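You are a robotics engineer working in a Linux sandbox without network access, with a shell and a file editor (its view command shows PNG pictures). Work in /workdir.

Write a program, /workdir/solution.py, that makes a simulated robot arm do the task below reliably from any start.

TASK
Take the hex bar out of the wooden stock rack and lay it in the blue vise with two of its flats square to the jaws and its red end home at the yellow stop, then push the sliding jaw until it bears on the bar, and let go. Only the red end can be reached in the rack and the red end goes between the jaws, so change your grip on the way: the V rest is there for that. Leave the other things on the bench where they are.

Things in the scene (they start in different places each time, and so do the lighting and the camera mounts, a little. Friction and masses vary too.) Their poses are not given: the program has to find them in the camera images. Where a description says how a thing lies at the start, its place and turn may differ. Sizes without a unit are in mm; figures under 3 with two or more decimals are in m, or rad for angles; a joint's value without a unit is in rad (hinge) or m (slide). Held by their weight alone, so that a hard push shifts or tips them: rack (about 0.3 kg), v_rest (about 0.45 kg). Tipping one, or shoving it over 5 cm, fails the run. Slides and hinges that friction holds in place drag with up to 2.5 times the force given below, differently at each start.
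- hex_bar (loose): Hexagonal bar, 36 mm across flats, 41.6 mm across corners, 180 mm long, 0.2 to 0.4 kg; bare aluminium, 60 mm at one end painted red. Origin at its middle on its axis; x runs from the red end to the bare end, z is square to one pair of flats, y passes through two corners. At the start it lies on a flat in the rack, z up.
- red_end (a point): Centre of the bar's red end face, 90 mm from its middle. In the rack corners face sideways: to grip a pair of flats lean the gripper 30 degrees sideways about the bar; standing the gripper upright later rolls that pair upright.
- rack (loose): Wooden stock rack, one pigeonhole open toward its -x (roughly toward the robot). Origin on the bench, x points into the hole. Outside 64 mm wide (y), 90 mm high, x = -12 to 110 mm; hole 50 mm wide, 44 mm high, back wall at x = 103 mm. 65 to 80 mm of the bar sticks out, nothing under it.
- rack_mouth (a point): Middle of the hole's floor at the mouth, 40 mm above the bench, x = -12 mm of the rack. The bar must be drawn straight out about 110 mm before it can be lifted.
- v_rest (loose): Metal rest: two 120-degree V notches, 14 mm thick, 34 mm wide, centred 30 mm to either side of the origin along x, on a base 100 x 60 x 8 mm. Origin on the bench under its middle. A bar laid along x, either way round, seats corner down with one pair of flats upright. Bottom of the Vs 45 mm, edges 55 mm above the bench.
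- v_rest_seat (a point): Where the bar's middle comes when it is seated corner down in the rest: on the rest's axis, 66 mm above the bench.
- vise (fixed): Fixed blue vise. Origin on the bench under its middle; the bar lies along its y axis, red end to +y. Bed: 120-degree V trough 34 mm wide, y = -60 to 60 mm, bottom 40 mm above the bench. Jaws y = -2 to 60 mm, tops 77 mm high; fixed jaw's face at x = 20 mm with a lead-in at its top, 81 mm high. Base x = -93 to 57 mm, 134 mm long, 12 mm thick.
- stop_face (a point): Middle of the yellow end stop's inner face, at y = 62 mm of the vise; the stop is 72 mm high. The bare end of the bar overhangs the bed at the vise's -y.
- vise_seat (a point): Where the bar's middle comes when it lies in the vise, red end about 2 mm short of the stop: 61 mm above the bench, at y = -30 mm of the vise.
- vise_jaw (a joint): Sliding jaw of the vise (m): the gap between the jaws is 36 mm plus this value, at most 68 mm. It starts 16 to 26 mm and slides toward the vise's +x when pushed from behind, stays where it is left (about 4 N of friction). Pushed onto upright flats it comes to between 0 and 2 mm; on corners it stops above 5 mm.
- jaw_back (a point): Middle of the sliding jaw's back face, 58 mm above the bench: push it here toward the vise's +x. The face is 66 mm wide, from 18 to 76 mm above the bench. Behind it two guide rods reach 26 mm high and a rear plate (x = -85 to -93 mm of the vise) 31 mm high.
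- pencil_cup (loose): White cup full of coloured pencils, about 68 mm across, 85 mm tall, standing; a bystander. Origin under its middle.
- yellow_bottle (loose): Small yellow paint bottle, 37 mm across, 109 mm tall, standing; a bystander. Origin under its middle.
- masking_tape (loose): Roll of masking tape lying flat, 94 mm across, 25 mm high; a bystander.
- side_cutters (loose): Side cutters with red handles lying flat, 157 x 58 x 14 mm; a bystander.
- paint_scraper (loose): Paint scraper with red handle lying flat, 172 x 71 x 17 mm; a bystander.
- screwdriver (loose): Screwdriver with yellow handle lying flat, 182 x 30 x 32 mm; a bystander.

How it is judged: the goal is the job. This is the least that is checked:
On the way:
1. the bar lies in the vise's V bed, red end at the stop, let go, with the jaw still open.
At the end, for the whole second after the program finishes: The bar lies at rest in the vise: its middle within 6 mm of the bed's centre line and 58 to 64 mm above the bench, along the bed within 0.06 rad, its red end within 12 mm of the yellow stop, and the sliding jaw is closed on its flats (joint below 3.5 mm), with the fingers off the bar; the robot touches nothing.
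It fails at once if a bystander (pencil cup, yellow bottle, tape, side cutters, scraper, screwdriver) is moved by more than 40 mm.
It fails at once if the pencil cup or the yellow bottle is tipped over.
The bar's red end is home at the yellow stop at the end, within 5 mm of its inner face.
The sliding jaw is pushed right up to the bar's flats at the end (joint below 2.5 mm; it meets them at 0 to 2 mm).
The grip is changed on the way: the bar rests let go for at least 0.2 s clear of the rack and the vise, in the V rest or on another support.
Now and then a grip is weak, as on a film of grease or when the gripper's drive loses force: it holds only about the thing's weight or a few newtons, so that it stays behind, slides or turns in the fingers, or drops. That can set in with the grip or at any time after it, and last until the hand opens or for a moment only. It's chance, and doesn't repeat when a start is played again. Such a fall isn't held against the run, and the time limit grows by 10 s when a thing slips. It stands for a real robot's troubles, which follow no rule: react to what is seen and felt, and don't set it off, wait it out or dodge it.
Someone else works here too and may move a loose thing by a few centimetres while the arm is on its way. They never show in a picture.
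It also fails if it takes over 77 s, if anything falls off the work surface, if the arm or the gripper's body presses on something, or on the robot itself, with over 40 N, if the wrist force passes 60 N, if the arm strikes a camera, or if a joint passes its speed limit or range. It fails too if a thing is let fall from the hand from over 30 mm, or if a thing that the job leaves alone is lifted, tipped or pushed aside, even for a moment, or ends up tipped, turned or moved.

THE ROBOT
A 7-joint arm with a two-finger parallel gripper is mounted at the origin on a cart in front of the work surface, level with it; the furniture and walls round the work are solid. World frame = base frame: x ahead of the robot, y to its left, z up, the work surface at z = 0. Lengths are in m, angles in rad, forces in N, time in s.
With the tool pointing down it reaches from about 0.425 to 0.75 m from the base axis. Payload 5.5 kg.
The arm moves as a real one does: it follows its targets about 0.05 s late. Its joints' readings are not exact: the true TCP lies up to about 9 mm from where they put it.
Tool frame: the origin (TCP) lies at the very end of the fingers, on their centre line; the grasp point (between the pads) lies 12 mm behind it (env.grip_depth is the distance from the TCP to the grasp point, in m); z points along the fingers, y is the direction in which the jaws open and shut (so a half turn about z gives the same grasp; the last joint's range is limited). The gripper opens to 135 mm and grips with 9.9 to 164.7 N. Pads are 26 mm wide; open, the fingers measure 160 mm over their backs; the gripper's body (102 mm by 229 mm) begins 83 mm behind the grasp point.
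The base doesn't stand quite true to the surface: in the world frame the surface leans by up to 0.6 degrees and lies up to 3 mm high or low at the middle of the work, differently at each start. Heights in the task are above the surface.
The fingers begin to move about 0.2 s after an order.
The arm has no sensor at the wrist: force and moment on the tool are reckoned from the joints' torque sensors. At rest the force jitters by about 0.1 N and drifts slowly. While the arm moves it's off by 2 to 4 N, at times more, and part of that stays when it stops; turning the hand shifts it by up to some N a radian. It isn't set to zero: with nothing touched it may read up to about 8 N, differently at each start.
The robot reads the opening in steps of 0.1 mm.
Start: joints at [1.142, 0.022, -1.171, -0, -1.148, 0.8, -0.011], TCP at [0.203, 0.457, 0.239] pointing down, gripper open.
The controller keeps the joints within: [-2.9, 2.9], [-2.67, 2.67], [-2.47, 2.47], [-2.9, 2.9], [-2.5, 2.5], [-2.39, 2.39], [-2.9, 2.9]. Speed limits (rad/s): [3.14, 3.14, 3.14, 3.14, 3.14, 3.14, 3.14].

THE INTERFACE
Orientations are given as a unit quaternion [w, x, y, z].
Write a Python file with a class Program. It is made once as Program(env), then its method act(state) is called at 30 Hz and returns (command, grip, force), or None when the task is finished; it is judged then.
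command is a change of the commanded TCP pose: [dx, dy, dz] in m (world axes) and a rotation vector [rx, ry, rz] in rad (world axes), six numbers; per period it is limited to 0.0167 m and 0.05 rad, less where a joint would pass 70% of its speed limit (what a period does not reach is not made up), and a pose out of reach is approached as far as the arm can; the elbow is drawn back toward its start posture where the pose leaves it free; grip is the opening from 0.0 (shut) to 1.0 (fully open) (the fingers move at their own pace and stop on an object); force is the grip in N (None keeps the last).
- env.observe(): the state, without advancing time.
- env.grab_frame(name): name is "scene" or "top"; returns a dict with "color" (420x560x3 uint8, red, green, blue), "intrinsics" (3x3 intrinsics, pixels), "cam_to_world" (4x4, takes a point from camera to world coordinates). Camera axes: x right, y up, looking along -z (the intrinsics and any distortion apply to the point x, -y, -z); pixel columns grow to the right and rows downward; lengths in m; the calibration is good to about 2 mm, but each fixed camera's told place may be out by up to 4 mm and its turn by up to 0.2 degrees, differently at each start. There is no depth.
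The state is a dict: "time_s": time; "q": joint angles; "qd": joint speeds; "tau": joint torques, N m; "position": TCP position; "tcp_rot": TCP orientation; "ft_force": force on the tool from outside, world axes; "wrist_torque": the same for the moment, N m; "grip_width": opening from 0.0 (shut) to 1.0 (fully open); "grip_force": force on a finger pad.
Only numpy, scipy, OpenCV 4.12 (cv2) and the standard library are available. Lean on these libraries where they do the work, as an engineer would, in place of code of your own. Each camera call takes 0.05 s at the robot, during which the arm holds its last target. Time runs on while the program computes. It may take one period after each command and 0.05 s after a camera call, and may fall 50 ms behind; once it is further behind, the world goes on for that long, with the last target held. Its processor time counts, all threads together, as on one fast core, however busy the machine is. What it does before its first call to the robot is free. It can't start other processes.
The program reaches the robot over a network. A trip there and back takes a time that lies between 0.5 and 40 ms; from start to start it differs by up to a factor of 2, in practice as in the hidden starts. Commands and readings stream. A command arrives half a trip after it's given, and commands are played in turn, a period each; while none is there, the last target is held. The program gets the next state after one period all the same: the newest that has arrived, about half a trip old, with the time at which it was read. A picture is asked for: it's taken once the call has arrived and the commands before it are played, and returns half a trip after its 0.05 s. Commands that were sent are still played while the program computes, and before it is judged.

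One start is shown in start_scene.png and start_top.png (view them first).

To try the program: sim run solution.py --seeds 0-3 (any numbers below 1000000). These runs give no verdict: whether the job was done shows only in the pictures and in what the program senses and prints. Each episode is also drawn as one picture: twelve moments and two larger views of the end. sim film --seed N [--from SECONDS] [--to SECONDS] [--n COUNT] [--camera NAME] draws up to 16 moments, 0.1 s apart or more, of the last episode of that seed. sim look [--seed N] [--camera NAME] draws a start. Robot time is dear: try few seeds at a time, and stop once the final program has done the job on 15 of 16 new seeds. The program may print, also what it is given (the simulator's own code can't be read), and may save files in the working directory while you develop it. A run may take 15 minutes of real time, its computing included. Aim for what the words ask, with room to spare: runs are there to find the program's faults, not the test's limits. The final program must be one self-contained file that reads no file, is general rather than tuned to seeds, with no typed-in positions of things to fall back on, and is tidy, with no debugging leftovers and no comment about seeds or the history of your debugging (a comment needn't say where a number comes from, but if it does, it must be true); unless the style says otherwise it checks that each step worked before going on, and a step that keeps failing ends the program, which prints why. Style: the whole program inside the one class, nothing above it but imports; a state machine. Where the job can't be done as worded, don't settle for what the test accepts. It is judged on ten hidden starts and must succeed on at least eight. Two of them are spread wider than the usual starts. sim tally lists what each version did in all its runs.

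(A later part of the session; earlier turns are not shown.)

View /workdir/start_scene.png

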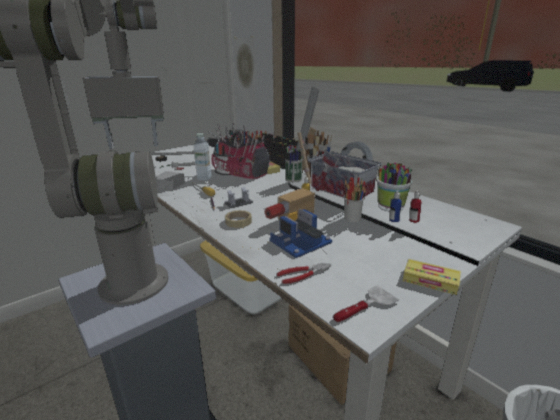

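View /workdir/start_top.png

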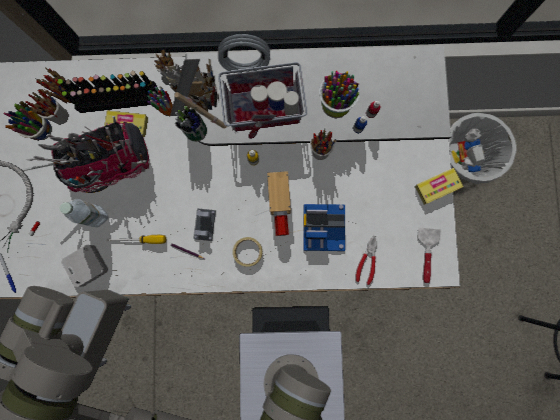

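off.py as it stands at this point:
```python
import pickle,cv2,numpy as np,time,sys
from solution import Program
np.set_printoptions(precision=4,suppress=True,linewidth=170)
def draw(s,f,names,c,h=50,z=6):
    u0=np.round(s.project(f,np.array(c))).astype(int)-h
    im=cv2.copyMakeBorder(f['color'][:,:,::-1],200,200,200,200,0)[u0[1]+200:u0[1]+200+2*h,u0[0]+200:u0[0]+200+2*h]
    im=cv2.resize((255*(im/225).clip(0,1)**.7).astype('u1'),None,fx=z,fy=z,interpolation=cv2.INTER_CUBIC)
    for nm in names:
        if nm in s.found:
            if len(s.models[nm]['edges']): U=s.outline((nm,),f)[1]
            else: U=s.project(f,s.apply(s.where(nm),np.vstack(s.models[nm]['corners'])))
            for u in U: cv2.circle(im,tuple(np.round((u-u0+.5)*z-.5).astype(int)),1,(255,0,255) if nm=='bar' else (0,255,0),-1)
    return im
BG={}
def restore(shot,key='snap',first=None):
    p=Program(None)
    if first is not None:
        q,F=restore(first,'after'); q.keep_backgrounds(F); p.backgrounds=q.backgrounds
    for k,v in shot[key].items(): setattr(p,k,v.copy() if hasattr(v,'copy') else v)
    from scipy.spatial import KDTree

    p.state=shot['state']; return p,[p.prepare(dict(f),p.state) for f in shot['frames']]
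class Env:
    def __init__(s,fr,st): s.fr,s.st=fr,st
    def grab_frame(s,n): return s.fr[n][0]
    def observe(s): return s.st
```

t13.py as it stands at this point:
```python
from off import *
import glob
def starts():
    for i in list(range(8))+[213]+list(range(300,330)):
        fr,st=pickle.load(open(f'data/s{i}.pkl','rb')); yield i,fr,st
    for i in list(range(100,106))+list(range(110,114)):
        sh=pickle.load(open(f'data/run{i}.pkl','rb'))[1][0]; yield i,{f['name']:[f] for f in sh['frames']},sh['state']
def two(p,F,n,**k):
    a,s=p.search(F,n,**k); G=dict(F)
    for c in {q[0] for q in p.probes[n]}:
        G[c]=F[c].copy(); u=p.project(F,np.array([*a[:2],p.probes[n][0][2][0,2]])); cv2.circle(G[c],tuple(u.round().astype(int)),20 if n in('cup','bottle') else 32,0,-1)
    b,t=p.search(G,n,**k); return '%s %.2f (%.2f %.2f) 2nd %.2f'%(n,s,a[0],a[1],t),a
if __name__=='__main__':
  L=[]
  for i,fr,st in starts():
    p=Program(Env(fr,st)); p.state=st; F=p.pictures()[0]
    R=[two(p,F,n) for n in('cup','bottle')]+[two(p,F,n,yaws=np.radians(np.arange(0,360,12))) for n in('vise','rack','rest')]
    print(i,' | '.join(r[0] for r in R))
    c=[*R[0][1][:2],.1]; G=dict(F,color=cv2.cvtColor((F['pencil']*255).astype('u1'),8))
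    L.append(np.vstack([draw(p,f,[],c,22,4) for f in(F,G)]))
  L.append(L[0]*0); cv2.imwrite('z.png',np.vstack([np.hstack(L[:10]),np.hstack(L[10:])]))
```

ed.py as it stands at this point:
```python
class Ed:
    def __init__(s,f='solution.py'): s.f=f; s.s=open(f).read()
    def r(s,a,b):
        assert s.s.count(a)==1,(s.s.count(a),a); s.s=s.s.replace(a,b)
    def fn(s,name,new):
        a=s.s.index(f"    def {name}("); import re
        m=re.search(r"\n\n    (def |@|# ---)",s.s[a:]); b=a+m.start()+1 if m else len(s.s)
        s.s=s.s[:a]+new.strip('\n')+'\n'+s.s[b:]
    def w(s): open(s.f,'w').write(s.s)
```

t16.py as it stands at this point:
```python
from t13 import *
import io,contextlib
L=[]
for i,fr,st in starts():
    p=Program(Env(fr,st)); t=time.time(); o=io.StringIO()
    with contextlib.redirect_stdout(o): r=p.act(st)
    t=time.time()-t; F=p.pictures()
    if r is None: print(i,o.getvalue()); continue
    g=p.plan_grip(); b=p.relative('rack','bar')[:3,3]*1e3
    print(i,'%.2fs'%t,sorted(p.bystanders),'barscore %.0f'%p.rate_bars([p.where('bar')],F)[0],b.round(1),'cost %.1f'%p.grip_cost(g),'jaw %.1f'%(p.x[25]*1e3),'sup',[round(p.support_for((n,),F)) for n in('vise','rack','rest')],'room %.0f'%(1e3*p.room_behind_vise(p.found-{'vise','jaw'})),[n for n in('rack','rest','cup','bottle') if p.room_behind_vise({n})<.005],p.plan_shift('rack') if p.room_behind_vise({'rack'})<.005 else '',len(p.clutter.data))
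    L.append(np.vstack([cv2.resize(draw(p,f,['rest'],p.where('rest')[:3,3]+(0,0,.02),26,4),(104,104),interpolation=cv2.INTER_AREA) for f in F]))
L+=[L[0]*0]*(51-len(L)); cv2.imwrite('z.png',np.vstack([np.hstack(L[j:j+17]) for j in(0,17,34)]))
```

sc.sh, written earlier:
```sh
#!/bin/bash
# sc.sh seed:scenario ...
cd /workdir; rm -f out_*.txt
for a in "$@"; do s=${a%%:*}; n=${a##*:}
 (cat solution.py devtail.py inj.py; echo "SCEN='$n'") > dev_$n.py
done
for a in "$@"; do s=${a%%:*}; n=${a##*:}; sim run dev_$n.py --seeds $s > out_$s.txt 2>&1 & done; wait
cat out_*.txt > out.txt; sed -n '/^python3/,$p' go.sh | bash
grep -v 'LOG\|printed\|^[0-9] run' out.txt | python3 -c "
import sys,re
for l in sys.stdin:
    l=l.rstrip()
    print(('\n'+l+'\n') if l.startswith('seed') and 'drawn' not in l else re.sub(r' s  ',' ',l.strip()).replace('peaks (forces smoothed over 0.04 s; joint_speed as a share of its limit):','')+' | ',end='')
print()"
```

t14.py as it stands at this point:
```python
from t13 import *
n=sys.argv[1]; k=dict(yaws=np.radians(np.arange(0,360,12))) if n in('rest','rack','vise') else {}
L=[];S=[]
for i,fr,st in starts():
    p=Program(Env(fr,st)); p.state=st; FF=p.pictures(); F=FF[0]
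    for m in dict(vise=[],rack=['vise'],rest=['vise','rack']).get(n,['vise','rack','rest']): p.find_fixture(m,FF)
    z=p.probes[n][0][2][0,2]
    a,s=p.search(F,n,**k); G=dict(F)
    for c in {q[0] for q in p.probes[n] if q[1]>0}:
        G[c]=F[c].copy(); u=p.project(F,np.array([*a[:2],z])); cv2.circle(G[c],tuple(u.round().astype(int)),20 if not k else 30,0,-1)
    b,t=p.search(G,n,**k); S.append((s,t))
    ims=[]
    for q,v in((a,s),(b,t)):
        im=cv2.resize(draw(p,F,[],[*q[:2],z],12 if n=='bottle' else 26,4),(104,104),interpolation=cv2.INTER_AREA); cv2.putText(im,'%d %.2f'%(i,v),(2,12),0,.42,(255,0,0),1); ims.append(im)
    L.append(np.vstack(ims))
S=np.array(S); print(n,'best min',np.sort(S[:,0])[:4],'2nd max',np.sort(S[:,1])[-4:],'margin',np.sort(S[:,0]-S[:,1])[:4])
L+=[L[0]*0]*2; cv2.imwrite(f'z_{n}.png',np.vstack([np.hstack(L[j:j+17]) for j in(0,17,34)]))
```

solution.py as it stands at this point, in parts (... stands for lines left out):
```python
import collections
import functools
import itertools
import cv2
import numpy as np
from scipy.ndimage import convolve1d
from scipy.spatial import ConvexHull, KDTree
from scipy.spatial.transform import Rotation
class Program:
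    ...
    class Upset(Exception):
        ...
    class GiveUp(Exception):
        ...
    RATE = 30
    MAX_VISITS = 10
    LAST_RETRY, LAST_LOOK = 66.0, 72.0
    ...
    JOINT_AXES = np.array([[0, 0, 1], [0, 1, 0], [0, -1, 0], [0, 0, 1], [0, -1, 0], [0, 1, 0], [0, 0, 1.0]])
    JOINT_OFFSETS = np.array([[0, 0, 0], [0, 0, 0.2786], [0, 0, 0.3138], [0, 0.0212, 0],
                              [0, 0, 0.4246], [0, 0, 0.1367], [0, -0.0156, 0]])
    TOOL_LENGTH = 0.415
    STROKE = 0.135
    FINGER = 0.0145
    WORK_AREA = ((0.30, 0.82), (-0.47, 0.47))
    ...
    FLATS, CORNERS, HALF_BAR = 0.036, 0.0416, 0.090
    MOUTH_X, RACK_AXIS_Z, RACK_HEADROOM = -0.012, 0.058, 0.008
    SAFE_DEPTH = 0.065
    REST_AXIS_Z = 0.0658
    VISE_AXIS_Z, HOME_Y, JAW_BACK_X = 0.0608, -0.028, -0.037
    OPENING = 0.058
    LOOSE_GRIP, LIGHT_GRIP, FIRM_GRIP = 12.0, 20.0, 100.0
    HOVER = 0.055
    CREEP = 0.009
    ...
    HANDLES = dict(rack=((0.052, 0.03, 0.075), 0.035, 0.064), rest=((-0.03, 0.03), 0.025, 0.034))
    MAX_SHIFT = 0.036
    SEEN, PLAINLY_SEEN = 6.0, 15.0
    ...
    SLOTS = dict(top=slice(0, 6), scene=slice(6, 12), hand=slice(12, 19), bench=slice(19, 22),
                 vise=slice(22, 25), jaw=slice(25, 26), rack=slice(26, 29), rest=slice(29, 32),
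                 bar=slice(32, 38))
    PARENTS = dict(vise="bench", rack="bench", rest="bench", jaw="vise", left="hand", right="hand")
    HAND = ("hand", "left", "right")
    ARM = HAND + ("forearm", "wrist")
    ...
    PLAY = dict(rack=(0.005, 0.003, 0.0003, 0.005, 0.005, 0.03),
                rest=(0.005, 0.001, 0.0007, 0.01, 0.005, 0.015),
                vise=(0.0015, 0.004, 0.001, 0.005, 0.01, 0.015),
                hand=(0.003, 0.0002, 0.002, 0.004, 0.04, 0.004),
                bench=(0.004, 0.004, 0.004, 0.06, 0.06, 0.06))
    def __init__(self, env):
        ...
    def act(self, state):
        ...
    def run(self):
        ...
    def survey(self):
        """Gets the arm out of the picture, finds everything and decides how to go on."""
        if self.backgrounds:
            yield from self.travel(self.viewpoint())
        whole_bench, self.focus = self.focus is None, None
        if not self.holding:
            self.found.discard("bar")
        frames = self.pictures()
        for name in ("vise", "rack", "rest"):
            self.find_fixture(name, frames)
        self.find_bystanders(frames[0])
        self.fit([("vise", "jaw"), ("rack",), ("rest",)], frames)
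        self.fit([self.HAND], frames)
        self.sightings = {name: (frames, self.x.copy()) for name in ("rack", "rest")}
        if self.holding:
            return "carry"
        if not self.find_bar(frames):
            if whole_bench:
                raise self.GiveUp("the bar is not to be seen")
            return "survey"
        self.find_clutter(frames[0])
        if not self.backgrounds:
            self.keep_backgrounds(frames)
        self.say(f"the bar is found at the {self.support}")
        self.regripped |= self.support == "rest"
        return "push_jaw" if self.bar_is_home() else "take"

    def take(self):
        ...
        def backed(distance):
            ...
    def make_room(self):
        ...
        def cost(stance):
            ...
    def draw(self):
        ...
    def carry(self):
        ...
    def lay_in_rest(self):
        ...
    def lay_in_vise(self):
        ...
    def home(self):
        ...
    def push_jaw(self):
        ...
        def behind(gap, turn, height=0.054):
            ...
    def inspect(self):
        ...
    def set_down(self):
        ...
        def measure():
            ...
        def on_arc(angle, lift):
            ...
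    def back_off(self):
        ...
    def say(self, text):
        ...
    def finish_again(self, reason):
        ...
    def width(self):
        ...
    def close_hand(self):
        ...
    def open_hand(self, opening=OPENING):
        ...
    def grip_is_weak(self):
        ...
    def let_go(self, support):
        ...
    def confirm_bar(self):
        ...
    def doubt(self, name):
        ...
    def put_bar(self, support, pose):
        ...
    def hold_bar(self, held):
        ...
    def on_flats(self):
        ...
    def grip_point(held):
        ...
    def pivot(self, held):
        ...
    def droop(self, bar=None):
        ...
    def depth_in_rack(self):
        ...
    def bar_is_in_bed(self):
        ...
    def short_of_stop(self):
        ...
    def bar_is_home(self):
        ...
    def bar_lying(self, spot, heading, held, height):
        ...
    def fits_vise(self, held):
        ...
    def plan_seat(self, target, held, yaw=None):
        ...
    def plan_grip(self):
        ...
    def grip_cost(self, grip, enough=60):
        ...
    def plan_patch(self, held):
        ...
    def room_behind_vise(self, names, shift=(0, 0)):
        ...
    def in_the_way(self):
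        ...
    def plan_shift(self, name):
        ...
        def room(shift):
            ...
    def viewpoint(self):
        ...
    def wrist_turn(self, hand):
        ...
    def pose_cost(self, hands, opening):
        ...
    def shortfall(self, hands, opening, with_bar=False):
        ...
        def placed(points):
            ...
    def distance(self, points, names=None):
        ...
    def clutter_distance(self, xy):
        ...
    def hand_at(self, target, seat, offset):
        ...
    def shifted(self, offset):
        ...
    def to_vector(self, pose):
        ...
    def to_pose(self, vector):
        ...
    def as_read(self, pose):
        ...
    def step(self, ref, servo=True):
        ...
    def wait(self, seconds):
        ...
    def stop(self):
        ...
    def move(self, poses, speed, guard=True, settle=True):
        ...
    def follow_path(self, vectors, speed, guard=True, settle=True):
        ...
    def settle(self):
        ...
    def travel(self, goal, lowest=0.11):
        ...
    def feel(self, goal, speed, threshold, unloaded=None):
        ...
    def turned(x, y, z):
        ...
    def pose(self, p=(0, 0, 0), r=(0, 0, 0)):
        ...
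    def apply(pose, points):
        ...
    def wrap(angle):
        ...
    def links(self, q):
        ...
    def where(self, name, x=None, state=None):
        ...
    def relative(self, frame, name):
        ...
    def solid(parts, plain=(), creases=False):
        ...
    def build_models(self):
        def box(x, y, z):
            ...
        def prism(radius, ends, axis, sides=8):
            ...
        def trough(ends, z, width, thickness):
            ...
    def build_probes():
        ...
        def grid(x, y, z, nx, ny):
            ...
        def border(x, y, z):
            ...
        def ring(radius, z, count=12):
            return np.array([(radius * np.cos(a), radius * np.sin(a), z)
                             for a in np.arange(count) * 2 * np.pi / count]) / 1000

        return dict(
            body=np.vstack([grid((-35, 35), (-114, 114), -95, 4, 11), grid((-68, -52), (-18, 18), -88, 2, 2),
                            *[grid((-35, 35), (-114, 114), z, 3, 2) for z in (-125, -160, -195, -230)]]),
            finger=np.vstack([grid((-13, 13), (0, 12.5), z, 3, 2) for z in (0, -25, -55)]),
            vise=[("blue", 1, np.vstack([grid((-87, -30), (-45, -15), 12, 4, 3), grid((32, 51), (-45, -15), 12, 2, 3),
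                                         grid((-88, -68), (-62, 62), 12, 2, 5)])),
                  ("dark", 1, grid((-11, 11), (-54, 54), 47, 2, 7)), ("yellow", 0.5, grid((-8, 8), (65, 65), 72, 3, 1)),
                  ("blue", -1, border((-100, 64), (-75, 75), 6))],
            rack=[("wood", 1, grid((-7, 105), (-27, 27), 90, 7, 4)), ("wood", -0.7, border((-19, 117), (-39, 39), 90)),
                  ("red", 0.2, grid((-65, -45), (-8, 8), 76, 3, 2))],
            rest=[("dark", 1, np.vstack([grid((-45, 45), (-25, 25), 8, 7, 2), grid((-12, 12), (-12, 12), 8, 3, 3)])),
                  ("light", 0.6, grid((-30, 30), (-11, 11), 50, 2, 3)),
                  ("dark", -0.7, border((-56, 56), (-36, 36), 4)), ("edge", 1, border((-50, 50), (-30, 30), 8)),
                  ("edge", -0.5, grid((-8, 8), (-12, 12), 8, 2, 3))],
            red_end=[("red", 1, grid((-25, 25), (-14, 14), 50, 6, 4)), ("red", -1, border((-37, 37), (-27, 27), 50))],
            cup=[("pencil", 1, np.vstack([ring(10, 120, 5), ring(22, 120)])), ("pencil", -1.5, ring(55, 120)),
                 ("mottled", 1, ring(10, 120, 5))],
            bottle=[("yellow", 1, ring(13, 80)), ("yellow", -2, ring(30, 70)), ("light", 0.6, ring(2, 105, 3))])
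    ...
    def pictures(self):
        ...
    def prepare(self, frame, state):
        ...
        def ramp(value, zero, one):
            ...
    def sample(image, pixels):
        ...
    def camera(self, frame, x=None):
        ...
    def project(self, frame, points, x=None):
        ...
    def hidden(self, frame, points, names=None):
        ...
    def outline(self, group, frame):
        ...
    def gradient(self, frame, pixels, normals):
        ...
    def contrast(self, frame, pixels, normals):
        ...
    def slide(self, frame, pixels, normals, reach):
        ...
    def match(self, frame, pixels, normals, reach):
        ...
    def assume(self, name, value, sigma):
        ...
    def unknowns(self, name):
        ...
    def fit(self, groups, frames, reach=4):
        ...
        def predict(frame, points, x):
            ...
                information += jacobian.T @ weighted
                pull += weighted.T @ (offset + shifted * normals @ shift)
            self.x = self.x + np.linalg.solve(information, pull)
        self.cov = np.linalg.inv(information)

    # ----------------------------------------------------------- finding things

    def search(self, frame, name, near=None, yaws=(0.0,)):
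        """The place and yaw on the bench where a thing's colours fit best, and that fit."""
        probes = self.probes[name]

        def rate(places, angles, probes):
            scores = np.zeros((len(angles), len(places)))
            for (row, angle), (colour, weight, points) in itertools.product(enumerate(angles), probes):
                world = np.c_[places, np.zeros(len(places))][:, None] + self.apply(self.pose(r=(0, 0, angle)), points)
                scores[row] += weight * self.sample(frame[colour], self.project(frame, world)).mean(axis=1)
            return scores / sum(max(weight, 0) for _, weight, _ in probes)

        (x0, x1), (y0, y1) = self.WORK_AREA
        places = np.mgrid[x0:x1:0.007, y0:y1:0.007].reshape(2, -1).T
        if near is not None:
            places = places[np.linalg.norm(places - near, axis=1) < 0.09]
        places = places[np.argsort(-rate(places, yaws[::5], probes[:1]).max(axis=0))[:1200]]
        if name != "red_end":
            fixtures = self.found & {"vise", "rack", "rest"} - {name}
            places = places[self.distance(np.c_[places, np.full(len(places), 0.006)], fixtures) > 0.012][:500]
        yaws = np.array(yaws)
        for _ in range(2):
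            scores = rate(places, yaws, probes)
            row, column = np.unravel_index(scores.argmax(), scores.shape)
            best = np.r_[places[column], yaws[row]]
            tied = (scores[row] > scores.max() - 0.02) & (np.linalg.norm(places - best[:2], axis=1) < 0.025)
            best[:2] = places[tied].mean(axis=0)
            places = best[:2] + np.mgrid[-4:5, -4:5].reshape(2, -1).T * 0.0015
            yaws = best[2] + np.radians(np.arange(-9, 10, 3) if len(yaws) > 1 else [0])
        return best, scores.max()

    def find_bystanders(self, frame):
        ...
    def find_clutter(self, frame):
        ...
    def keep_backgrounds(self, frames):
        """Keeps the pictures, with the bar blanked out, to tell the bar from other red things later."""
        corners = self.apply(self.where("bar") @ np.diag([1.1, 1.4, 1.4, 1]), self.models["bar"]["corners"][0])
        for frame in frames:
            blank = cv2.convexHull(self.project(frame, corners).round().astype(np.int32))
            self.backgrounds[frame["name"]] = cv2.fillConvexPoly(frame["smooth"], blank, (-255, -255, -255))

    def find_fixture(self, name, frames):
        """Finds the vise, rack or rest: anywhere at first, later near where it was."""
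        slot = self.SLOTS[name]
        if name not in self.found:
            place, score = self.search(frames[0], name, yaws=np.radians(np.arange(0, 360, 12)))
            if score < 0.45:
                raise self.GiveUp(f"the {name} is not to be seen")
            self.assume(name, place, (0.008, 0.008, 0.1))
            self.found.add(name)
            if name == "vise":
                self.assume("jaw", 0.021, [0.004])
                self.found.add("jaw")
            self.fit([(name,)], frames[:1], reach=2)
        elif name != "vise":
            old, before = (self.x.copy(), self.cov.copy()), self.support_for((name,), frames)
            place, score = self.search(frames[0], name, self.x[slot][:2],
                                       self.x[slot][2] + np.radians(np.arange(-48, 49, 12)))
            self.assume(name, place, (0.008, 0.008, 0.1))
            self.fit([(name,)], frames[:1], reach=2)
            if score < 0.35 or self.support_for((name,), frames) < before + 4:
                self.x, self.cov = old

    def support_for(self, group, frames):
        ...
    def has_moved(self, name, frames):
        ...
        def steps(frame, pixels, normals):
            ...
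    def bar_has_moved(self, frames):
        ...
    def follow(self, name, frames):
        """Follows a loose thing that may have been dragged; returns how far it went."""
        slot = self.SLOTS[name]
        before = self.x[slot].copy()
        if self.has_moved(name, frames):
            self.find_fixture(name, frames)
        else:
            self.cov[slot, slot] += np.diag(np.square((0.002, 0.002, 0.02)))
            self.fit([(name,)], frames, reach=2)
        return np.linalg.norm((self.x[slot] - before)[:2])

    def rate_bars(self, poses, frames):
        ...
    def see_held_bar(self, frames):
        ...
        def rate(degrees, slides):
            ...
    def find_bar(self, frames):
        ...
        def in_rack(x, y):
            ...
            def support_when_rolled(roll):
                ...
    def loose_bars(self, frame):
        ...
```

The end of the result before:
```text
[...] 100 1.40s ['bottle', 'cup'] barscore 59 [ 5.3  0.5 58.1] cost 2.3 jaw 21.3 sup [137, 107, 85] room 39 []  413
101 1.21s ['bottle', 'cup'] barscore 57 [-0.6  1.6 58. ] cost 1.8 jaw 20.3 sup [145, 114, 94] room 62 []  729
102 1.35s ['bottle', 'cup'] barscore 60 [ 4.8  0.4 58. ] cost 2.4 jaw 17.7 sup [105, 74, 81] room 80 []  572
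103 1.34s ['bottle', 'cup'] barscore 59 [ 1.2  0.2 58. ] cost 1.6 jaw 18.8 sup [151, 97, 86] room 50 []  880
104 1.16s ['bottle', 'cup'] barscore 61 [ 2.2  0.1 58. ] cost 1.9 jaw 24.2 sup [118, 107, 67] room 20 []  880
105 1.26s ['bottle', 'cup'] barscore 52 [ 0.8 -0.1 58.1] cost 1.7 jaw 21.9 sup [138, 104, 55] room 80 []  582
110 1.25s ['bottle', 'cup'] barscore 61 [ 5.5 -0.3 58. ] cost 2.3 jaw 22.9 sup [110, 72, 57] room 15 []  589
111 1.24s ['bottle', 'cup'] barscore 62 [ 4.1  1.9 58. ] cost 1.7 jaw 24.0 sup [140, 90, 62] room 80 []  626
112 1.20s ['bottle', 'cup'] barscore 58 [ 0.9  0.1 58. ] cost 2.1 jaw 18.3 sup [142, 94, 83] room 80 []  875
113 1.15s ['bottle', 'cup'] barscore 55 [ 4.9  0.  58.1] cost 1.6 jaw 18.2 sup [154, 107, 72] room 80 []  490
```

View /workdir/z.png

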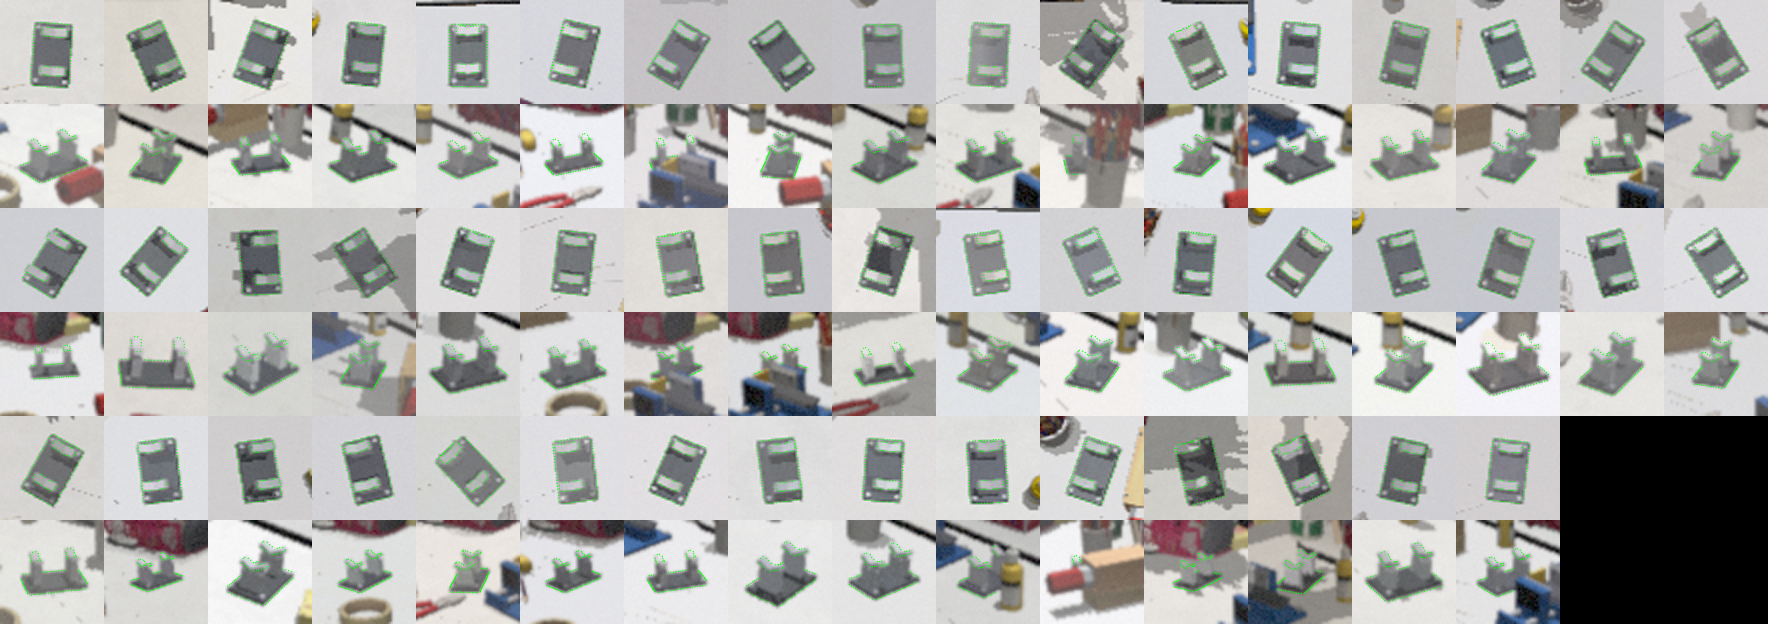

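```bash
cd /workdir && export OMP_NUM_THREADS=1; cat > t17.py <<'E'
from off import *
L=[]
for i,n in((319,'bottle'),(322,'cup'),(303,'rest')):
    fr,st=pickle.load(open(f'data/s{i}.pkl','rb')); p=Program(Env(fr,st)); p.act(st); F=p.pictures()
    print(i,p.relative('vise',n)[:3,3]*1e3)
    c=p.apply(p.where('vise'),np.array([0,-.12,.06])); R=[]
    for f in F:
        im=draw(p,f,[n],c,36,8); u0=np.round(p.project(f,c)).astype(int)-36
        pts=p.apply(p.where('vise'),np.array([[x,y,.061] for x in(-.016,.02) for y in np.linspace(-.118,0,20)]))
        for u in p.project(f,pts): cv2.circle(im,tuple(np.round((u-u0+.5)*8-.5).astype(int)),2,(255,0,255),-1)
        R.append(im)
    L.append(np.vstack(R))
cv2.imwrite('z.png',np.hstack(L))
E
python3 t17.py | grep -v ' s  '
```

View /workdir/z.png

```text
319 [  35.5691 -116.2905   -0.1875]
322 [ -45.2398 -131.9343   -2.9115]
303 [ -59.8796 -136.0378   -0.    ]
```

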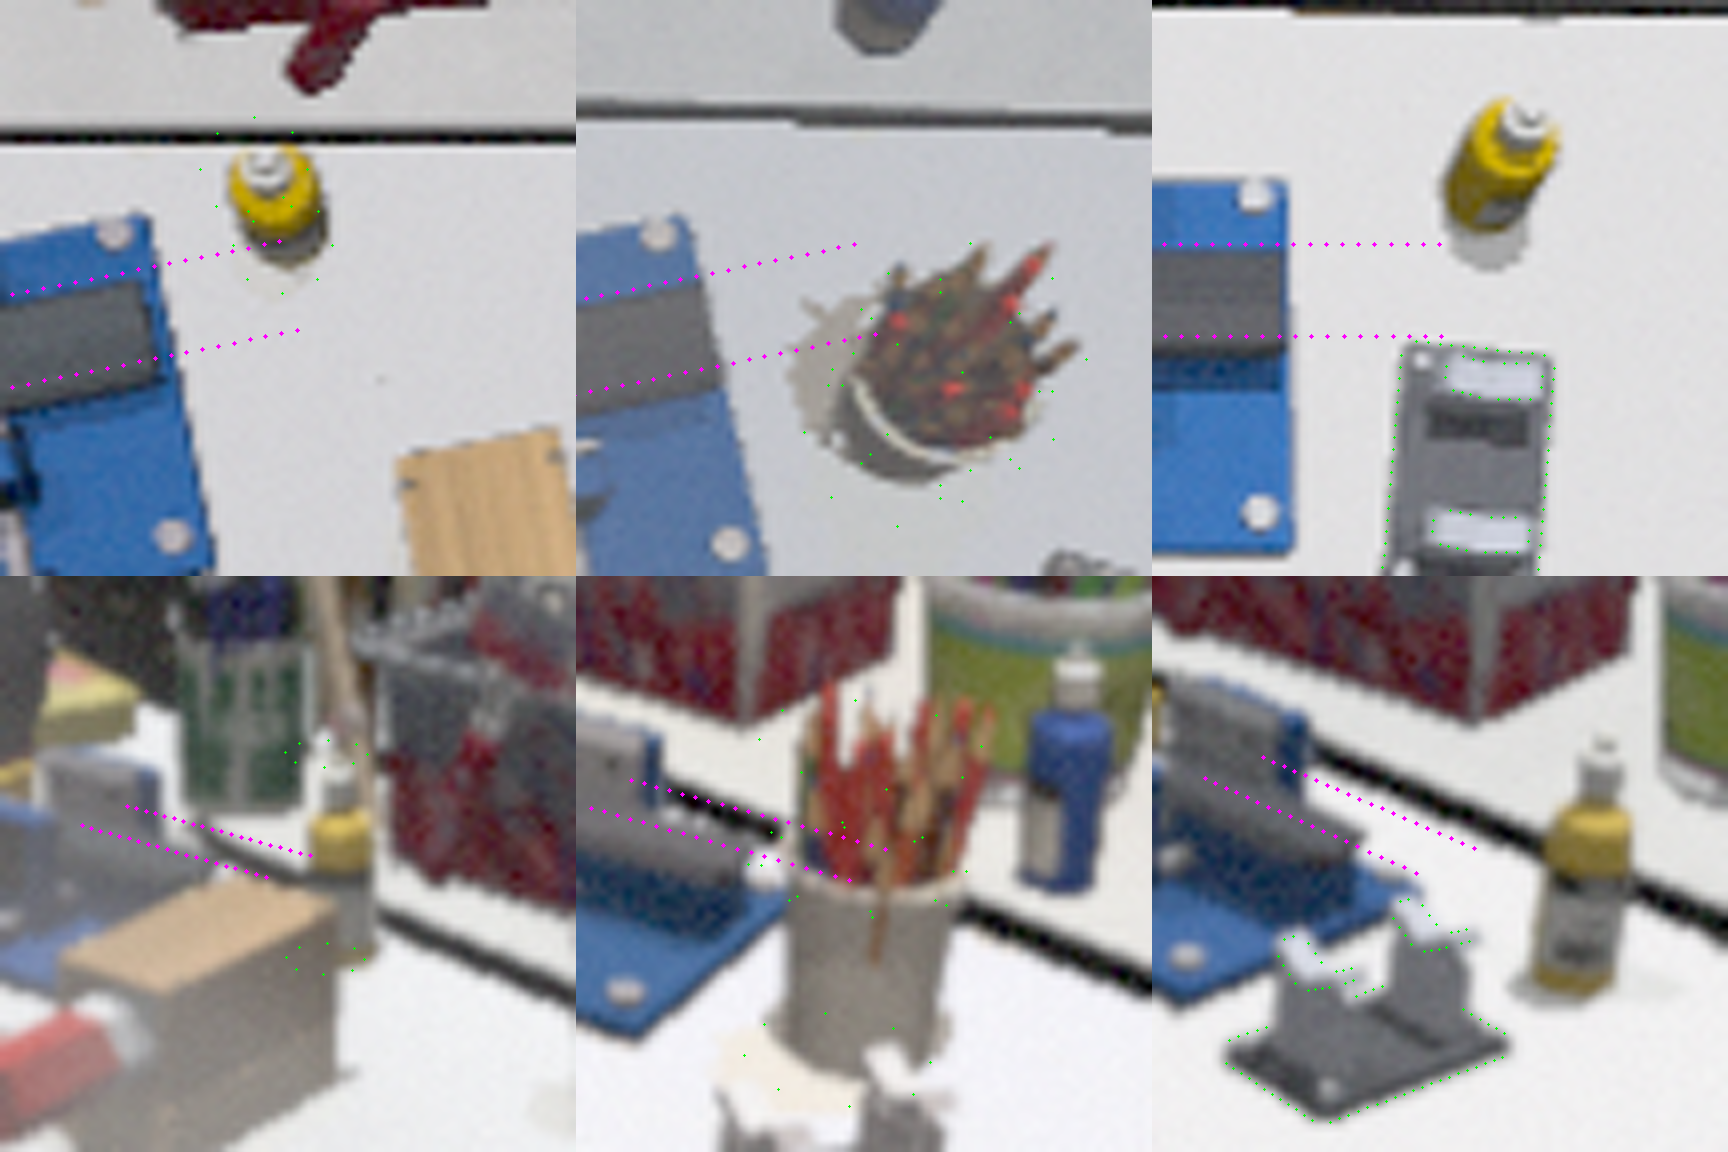

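```bash
cd /workdir && export OMP_NUM_THREADS=1; cat > t18.py <<'E'
from t13 import *
import io,contextlib
R={'cup':[],'bottle':[]};L=[]
for i,fr,st in starts():
    p=Program(Env(fr,st))
    with contextlib.redirect_stdout(io.StringIO()): p.act(st)
    F=p.pictures()
    for n,(r0,r1,h) in dict(cup=(.030,.034,.08),bottle=(.0185,.0185,.065)).items():
        c=p.bystanders[n]; D=np.mgrid[-16:17,-16:17].reshape(2,-1).T*.0012; S=np.zeros(len(D)); z0=p.apply(p.where('bench'),np.array([*c,0]))[2]
        for f in F:
            eye=p.camera(f)[:3,3]; a=np.arctan2(*(eye[:2]-c)[::-1]); P=[];T=[]
            for sg in(1,-1):
                for u in np.linspace(.1,.9,8):
                    r=r0+(r1-r0)*u; P.append([r*np.cos(a+sg*np.pi/2),r*np.sin(a+sg*np.pi/2),h*u]); T.append([0,0,1])
            for b in np.linspace(-1.2,1.2,12): P.append([r0*np.cos(a+b),r0*np.sin(a+b),0]); T.append([-np.sin(a+b),np.cos(a+b),0])
            P=np.array(P)+(*c,z0); t=p.project(f,P+.003*np.array(T))-p.project(f,P); N=t[:,::-1]*(1,-1)/np.linalg.norm(t,axis=1)[:,None]
            k=p.contrast(f,p.project(f,P[:,None]+np.c_[D,0*S]),N); S+=(k/(k+15)).mean(0)
        d=D[S.argmax()]; eye=p.camera(F[0])[:3,3]; w=(c-eye[:2])/(eye[2]-.1)
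        R[n].append([*d*1e3,*w,S.max()])
for n,v in R.items():
    v=np.array(v); dh=(v[:,:2]*v[:,2:4]).sum(1)/(v[:,2:4]**2).sum(1); m=np.median(dh); e=v[:,:2]-m*v[:,2:4]
    print(n,'median offset',np.median(v[:,:2],0),'dh',np.percentile(dh,[10,25,50,75,90]),'resid',np.percentile(np.linalg.norm(e,axis=1),[50,75,90]),np.median(e,0))
E
python3 t18.py
```

```text
cup median offset [ 9.6 -1.2] dh [ 5.5817 18.5259 31.2373 44.3239 56.0535] resid [ 6.143   9.0888 10.1342] [ 1.7245 -1.503 ]
bottle median offset [ 6.  -1.2] dh [ 8.4564 17.7425 21.2227 26.9514 30.4969] resid [2.6417 3.9793 5.5619] [ 0.2899 -0.3817]
```

```bash
cd /workdir && export OMP_NUM_THREADS=1; cp solution.py v8.py; cat > e25.py <<'E'
from ed import Ed
import shutil; shutil.copy('v8.py','solution.py')
e=Ed()
e.r('''np.vstack([ring(10, 120, 5), ring(22, 120)])), ("pencil", -1.5, ring(55, 120)),
                 ("mottled", 1, ring(10, 120, 5))],''','''np.vstack([ring(10, 92, 5), ring(22, 92)])), ("pencil", -1.5, ring(56, 92)),
                 ("mottled", 1, ring(10, 92, 5))],''')
e.r('''ring(13, 80)), ("yellow", -2, ring(30, 70)), ("light", 0.6, ring(2, 105, 3))''','''ring(13, 60)), ("yellow", -2, ring(30, 50)), ("light", 0.6, ring(2, 86, 3))''')
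e.r("def search(self, frame, name, near=None, yaws=(0.0,)):","def search(self, frame, name, near=None, yaws=(0.0,), avoid=()):")
e.r('''        places = places[np.argsort(-rate(''','''        for spot in avoid:
            places = places[np.linalg.norm(places - spot, axis=1) > 0.03]
        places = places[np.argsort(-rate(''')
e.r('''            places = places[self.distance(np.c_[places, np.full(len(places), 0.006)], fixtures) > 0.012][:500]
''','''            taken = self.distance(np.c_[places, np.full(len(places), 0.006)], fixtures) < 0.012
            places = places[np.argsort(taken, kind="stable")[:max(np.sum(~taken), 1)]]
        places = places[:500]
''')
e.fn('find_fixture','''
    def discover(self, name, frames):
        """Tries the places where the colours of the vise, rack or rest fit until its edges are there too."""
        self.found.add(name)
        before, rejected = (self.x.copy(), self.cov.copy()), []
        for _ in range(4):
            place, score = self.search(frames[0], name, yaws=np.radians(np.arange(0, 360, 12)), avoid=rejected)
            self.assume(name, place, (0.008, 0.008, 0.1))
            if name == "vise":
                self.assume("jaw", 0.021, [0.004])
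                self.found.add("jaw")
            self.fit([(name,)], frames[:1], reach=2)
            if score > 0.8 or score > 0.45 and self.support_for((name,), frames[:1]) > 25:
                return
            self.x, self.cov = map(np.copy, before)
            rejected.append(place[:2])
        raise self.GiveUp(f"the {name} is not to be seen")

    def find_again(self, name, frames):
        """Looks for the rack or the rest near where it was, and keeps the likelier place."""
        slot = self.SLOTS[name]
        old, before = (self.x.copy(), self.cov.copy()), self.support_for((name,), frames)
        yaws = self.x[slot][2] + np.radians(np.arange(-48, 49, 12))
        place, score = self.search(frames[0], name, self.x[slot][:2], yaws)
        self.assume(name, place, (0.008, 0.008, 0.1))
        self.fit([(name,)], frames[:1], reach=2)
        if score < 0.35 or self.support_for((name,), frames) < before + 4:
            self.x, self.cov = old
''')
e.r('''            self.find_fixture(name, frames)
        self.find_bystanders(frames[0])
''','''            if name not in self.found:
                self.discover(name, frames)
            elif name != "vise":
                self.find_again(name, frames)
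        self.find_bystanders(frames[0])
''')
e.r('''            self.find_fixture(name, frames)
        else:''','''            self.find_again(name, frames)
        else:''')
e.r('''        if self.holding:
            return "carry"
        if not self.find_bar(frames):''','''        if self.holding:
            return "carry"
        for name in self.bystanders:
            if self.support == "rack" and self.room_behind_vise({name}) < -0.008:
                raise self.GiveUp(f"the {name} stands where the bar is to go, and it is not to be moved")
        if not self.find_bar(frames):''')
e.w()
E
python3 e25.py; sed -i 's/p.find_fixture(m,FF)/p.discover(m,FF)/' t14.py
cat > t19.py <<'E'
from t13 import *
T=[];W=[]
for i,fr,st in starts():
    p=Program(Env(fr,st)); p.state=st; F=p.pictures(); t=[]
    for n in('vise','rack','rest'): p.discover(n,F); t.append(p.support_for((n,),F[:1]))
    T.append(t); av=[p.x[29:31].copy()+d for d in((0,0),(.03,0),(-.03,0),(0,.03),(0,-.03))]; x,c=p.x.copy(),p.cov.copy()
    for k in range(2):
        pl,s=p.search(F[0],'rest',yaws=np.radians(np.arange(0,360,12)),avoid=av); av.append(pl[:2]); p.x,p.cov=x.copy(),c.copy(); p.assume('rest',pl,(.008,.008,.1)); p.fit([('rest',)],F[:1],reach=2); W.append(p.support_for(('rest',),F[:1]))
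print(np.sort(T,0)[:5].T,np.sort(W)[-12:],np.median(W))
E
python3 t19.py & python3 t18.py & python3 t14.py cup & python3 t14.py bottle & wait; python3 t16.py | grep -v '\[\]'
```

```text
bottle best min [0.7566 0.7755 0.7854 0.8026] 2nd max [0.5306 0.5345 0.5377 0.5594] margin [0.2543 0.2808 0.3007 0.3213]
cup best min [0.8349 0.854  0.8973 0.9055] 2nd max [0.714  0.722  0.7271 0.7408] margin [0.1724 0.2088 0.2592 0.268 ]
[[45.8945 54.7953 59.2501 59.3619 61.3131]
 [30.2093 33.6775 35.4656 35.5893 35.9624]
 [33.3422 35.4524 38.3473 40.5173 46.6937]] [14.5734 14.7479 15.0565 15.2182 15.5975 15.6434 15.8227 16.1312 17.5426 17.6021 18.8323 21.083 ] 8.629505
cup median offset [2.4 0. ] dh [-28.3621  -7.4393   2.7074  13.7301  30.3914] resid [ 6.8623 10.4463 13.063 ] [1.6161 0.2917]
bottle median offset [1.2 0. ] dh [-10.0873  -2.8336   2.1206   7.2904  13.7736] resid [2.6246 4.2448 5.7097] [ 0.6198 -0.2692]
1 1.39s ['bottle', 'cup'] barscore 58 [ 7.4  2.  58. ] cost 2.9 jaw 20.2 sup [112, 79, 82] room -3 ['rack'] [ 0.0014 -0.0159] 634
5 1.34s ['bottle', 'cup'] barscore 61 [ 7.1  0.6 58. ] cost 2.3 jaw 23.1 sup [125, 113, 88] room -4 ['rack'] [ 0.0013 -0.0139] 806
303 1.14s ['bottle', 'cup'] barscore 58 [ 4.4 -0.1 58. ] cost 1.7 jaw 23.8 sup [133, 113, 88] room 3 ['rest']  804
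319 1.08s ['bottle', 'cup'] barscore 41 [ 1.1  0.2 58. ] cost 1.7 jaw 17.8 sup [109, 92, 88] room 2 ['bottle']  802
322 1.22s ['bottle', 'cup'] barscore 59 [ 5.1 -0.2 58. ] cost 1.7 jaw 21.0 sup [129, 95, 85] room -7 ['cup']  491
```

```bash
cd /workdir && python3 - <<'E'
from ed import Ed
e=Ed()
e.r("(-0.0008, -min(short, 0.006), 0.004))","(-0.0008, -min(short, 0.006), 0.006))")
e.r("(-0.0008, 0.007, 0.003))","(-0.0008, 0.007, 0.005))")
e.r("(-0.0008, -short - 0.001, 0.003))","(-0.0008, -short - 0.001, 0.005))")
e.w()
E
cat >> devtail.py <<'E'
    def find_bystanders(s,f):
        old=dict(s.bystanders); Base.find_bystanders(s,f)
        for k in old:
            d=np.linalg.norm(old[k]-s.bystanders[k])
            if d>.008: print('BYST',k,round(d*1e3))
E
awk 'length>120{print FILENAME": "FNR": "$0}' solution.py; bash sc.sh 322:none 319:none 303:none 300:none; sim tally | tail -3
```

```text

seed 300: ran (36.13 s, 1.26 s of it while the program computed)
 {'wrist_N': 30.09, 'joint_speed': 0.34} | 0.0 survey | 0.1 the bar is found at the rack | 0.1 take | SCENARIO none | 5.3 draw | 8.6 carry | 11.2 lay_in_rest | 13.9   (let go at [-8.8 -0.2 66.9]) | 14.8 take | 19.0 carry | 21.4 lay_in_vise | 23.9 home | 26.1   (let go at [  0.8 -29.6  62.5]) | 27.2 push_jaw | 33.2 inspect | 34.8 seen: the red end 1.9 mm from the stop, the jaw at 0.0 mm | 34.8 done: the bar is clamped in the vise | seed 300 drawn, picture: /workdir/pics/film_88_300.png | 
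seed 303: ran (45.0 s, 1.1 s of it while the program computed)
 {'wrist_N': 30.41, 'joint_speed': 0.45} | 0.0 survey | 0.1 the bar is found at the rack | 0.1 take | 0.1 make_room | 0.1 the rest is in the bar's way: sliding it 8 mm | SCENARIO none | 8.5 take | 13.7 draw | 16.9 carry | 19.6 lay_in_rest | 22.2   (let go at [-6.8 -0.6 67.8]) | 23.2 take | 27.4 carry | 29.7 lay_in_vise | 32.0 home | 33.6   (let go at [ -0.5 -32.9  65.9]) | 34.7 push_jaw | 42.0 inspect | 43.7 seen: the red end 0.3 mm from the stop, the jaw at 0.0 mm | 43.7 done: the bar is clamped in the vise | seed 303 drawn, picture: /workdir/pics/film_89_303.png | 
seed 319: ran (37.38 s, 1.18 s of it while the program computed)
 {'wrist_N': 27.36, 'joint_speed': 0.48} | 0.0 survey | 0.1 the bar is found at the rack | 0.1 take | SCENARIO none | 5.6 draw | 9.0 carry | 11.2 lay_in_rest | 13.9   (let go at [-9.5 -0.  66.8]) | 14.9 take | 19.6 carry | 22.2 lay_in_vise | 24.9 home | 26.8   (let go at [  1.6 -28.5  60.4]) | 27.9 push_jaw | 34.1 inspect | 36.0 seen: the red end 0.1 mm from the stop, the jaw at 0.1 mm | 36.0 done: the bar is clamped in the vise | seed 319 drawn, picture: /workdir/pics/film_87_319.png | 
seed 322: ran (39.51 s, 1.32 s of it while the program computed)
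 {'wrist_N': 28.03, 'joint_speed': 0.61} | 0.0 survey | 0.1 the bar is found at the rack | 0.1 take | SCENARIO none | 6.2 draw | 9.8 carry | 13.0 lay_in_rest | 15.7   (let go at [-6.8 -0.2 68.4]) | 16.6 take | 21.3 carry | 23.6 lay_in_vise | 25.8 home | 27.9   (let go at [  0.  -28.3  64.1]) | 29.0 push_jaw | 36.4 inspect | 38.1 seen: the red end 0.8 mm from the stop, the jaw at 0.8 mm | 38.1 done: the bar is clamped in the vise | seed 322 drawn, picture: /workdir/pics/film_90_322.png | 
version 24, grab.py: 31 runs, on seeds 213,300-329; peak wrist force 0 N, highest fall 0 mm, largest shift of a thing to be left alone 0 mm
version 25, dev_none.py: 4 runs, on seeds 300,303,319,322; peak wrist force 30 N, highest fall 0 mm, largest shift of a thing to be left alone 11 mm
The program as it stands hasn't run.
```

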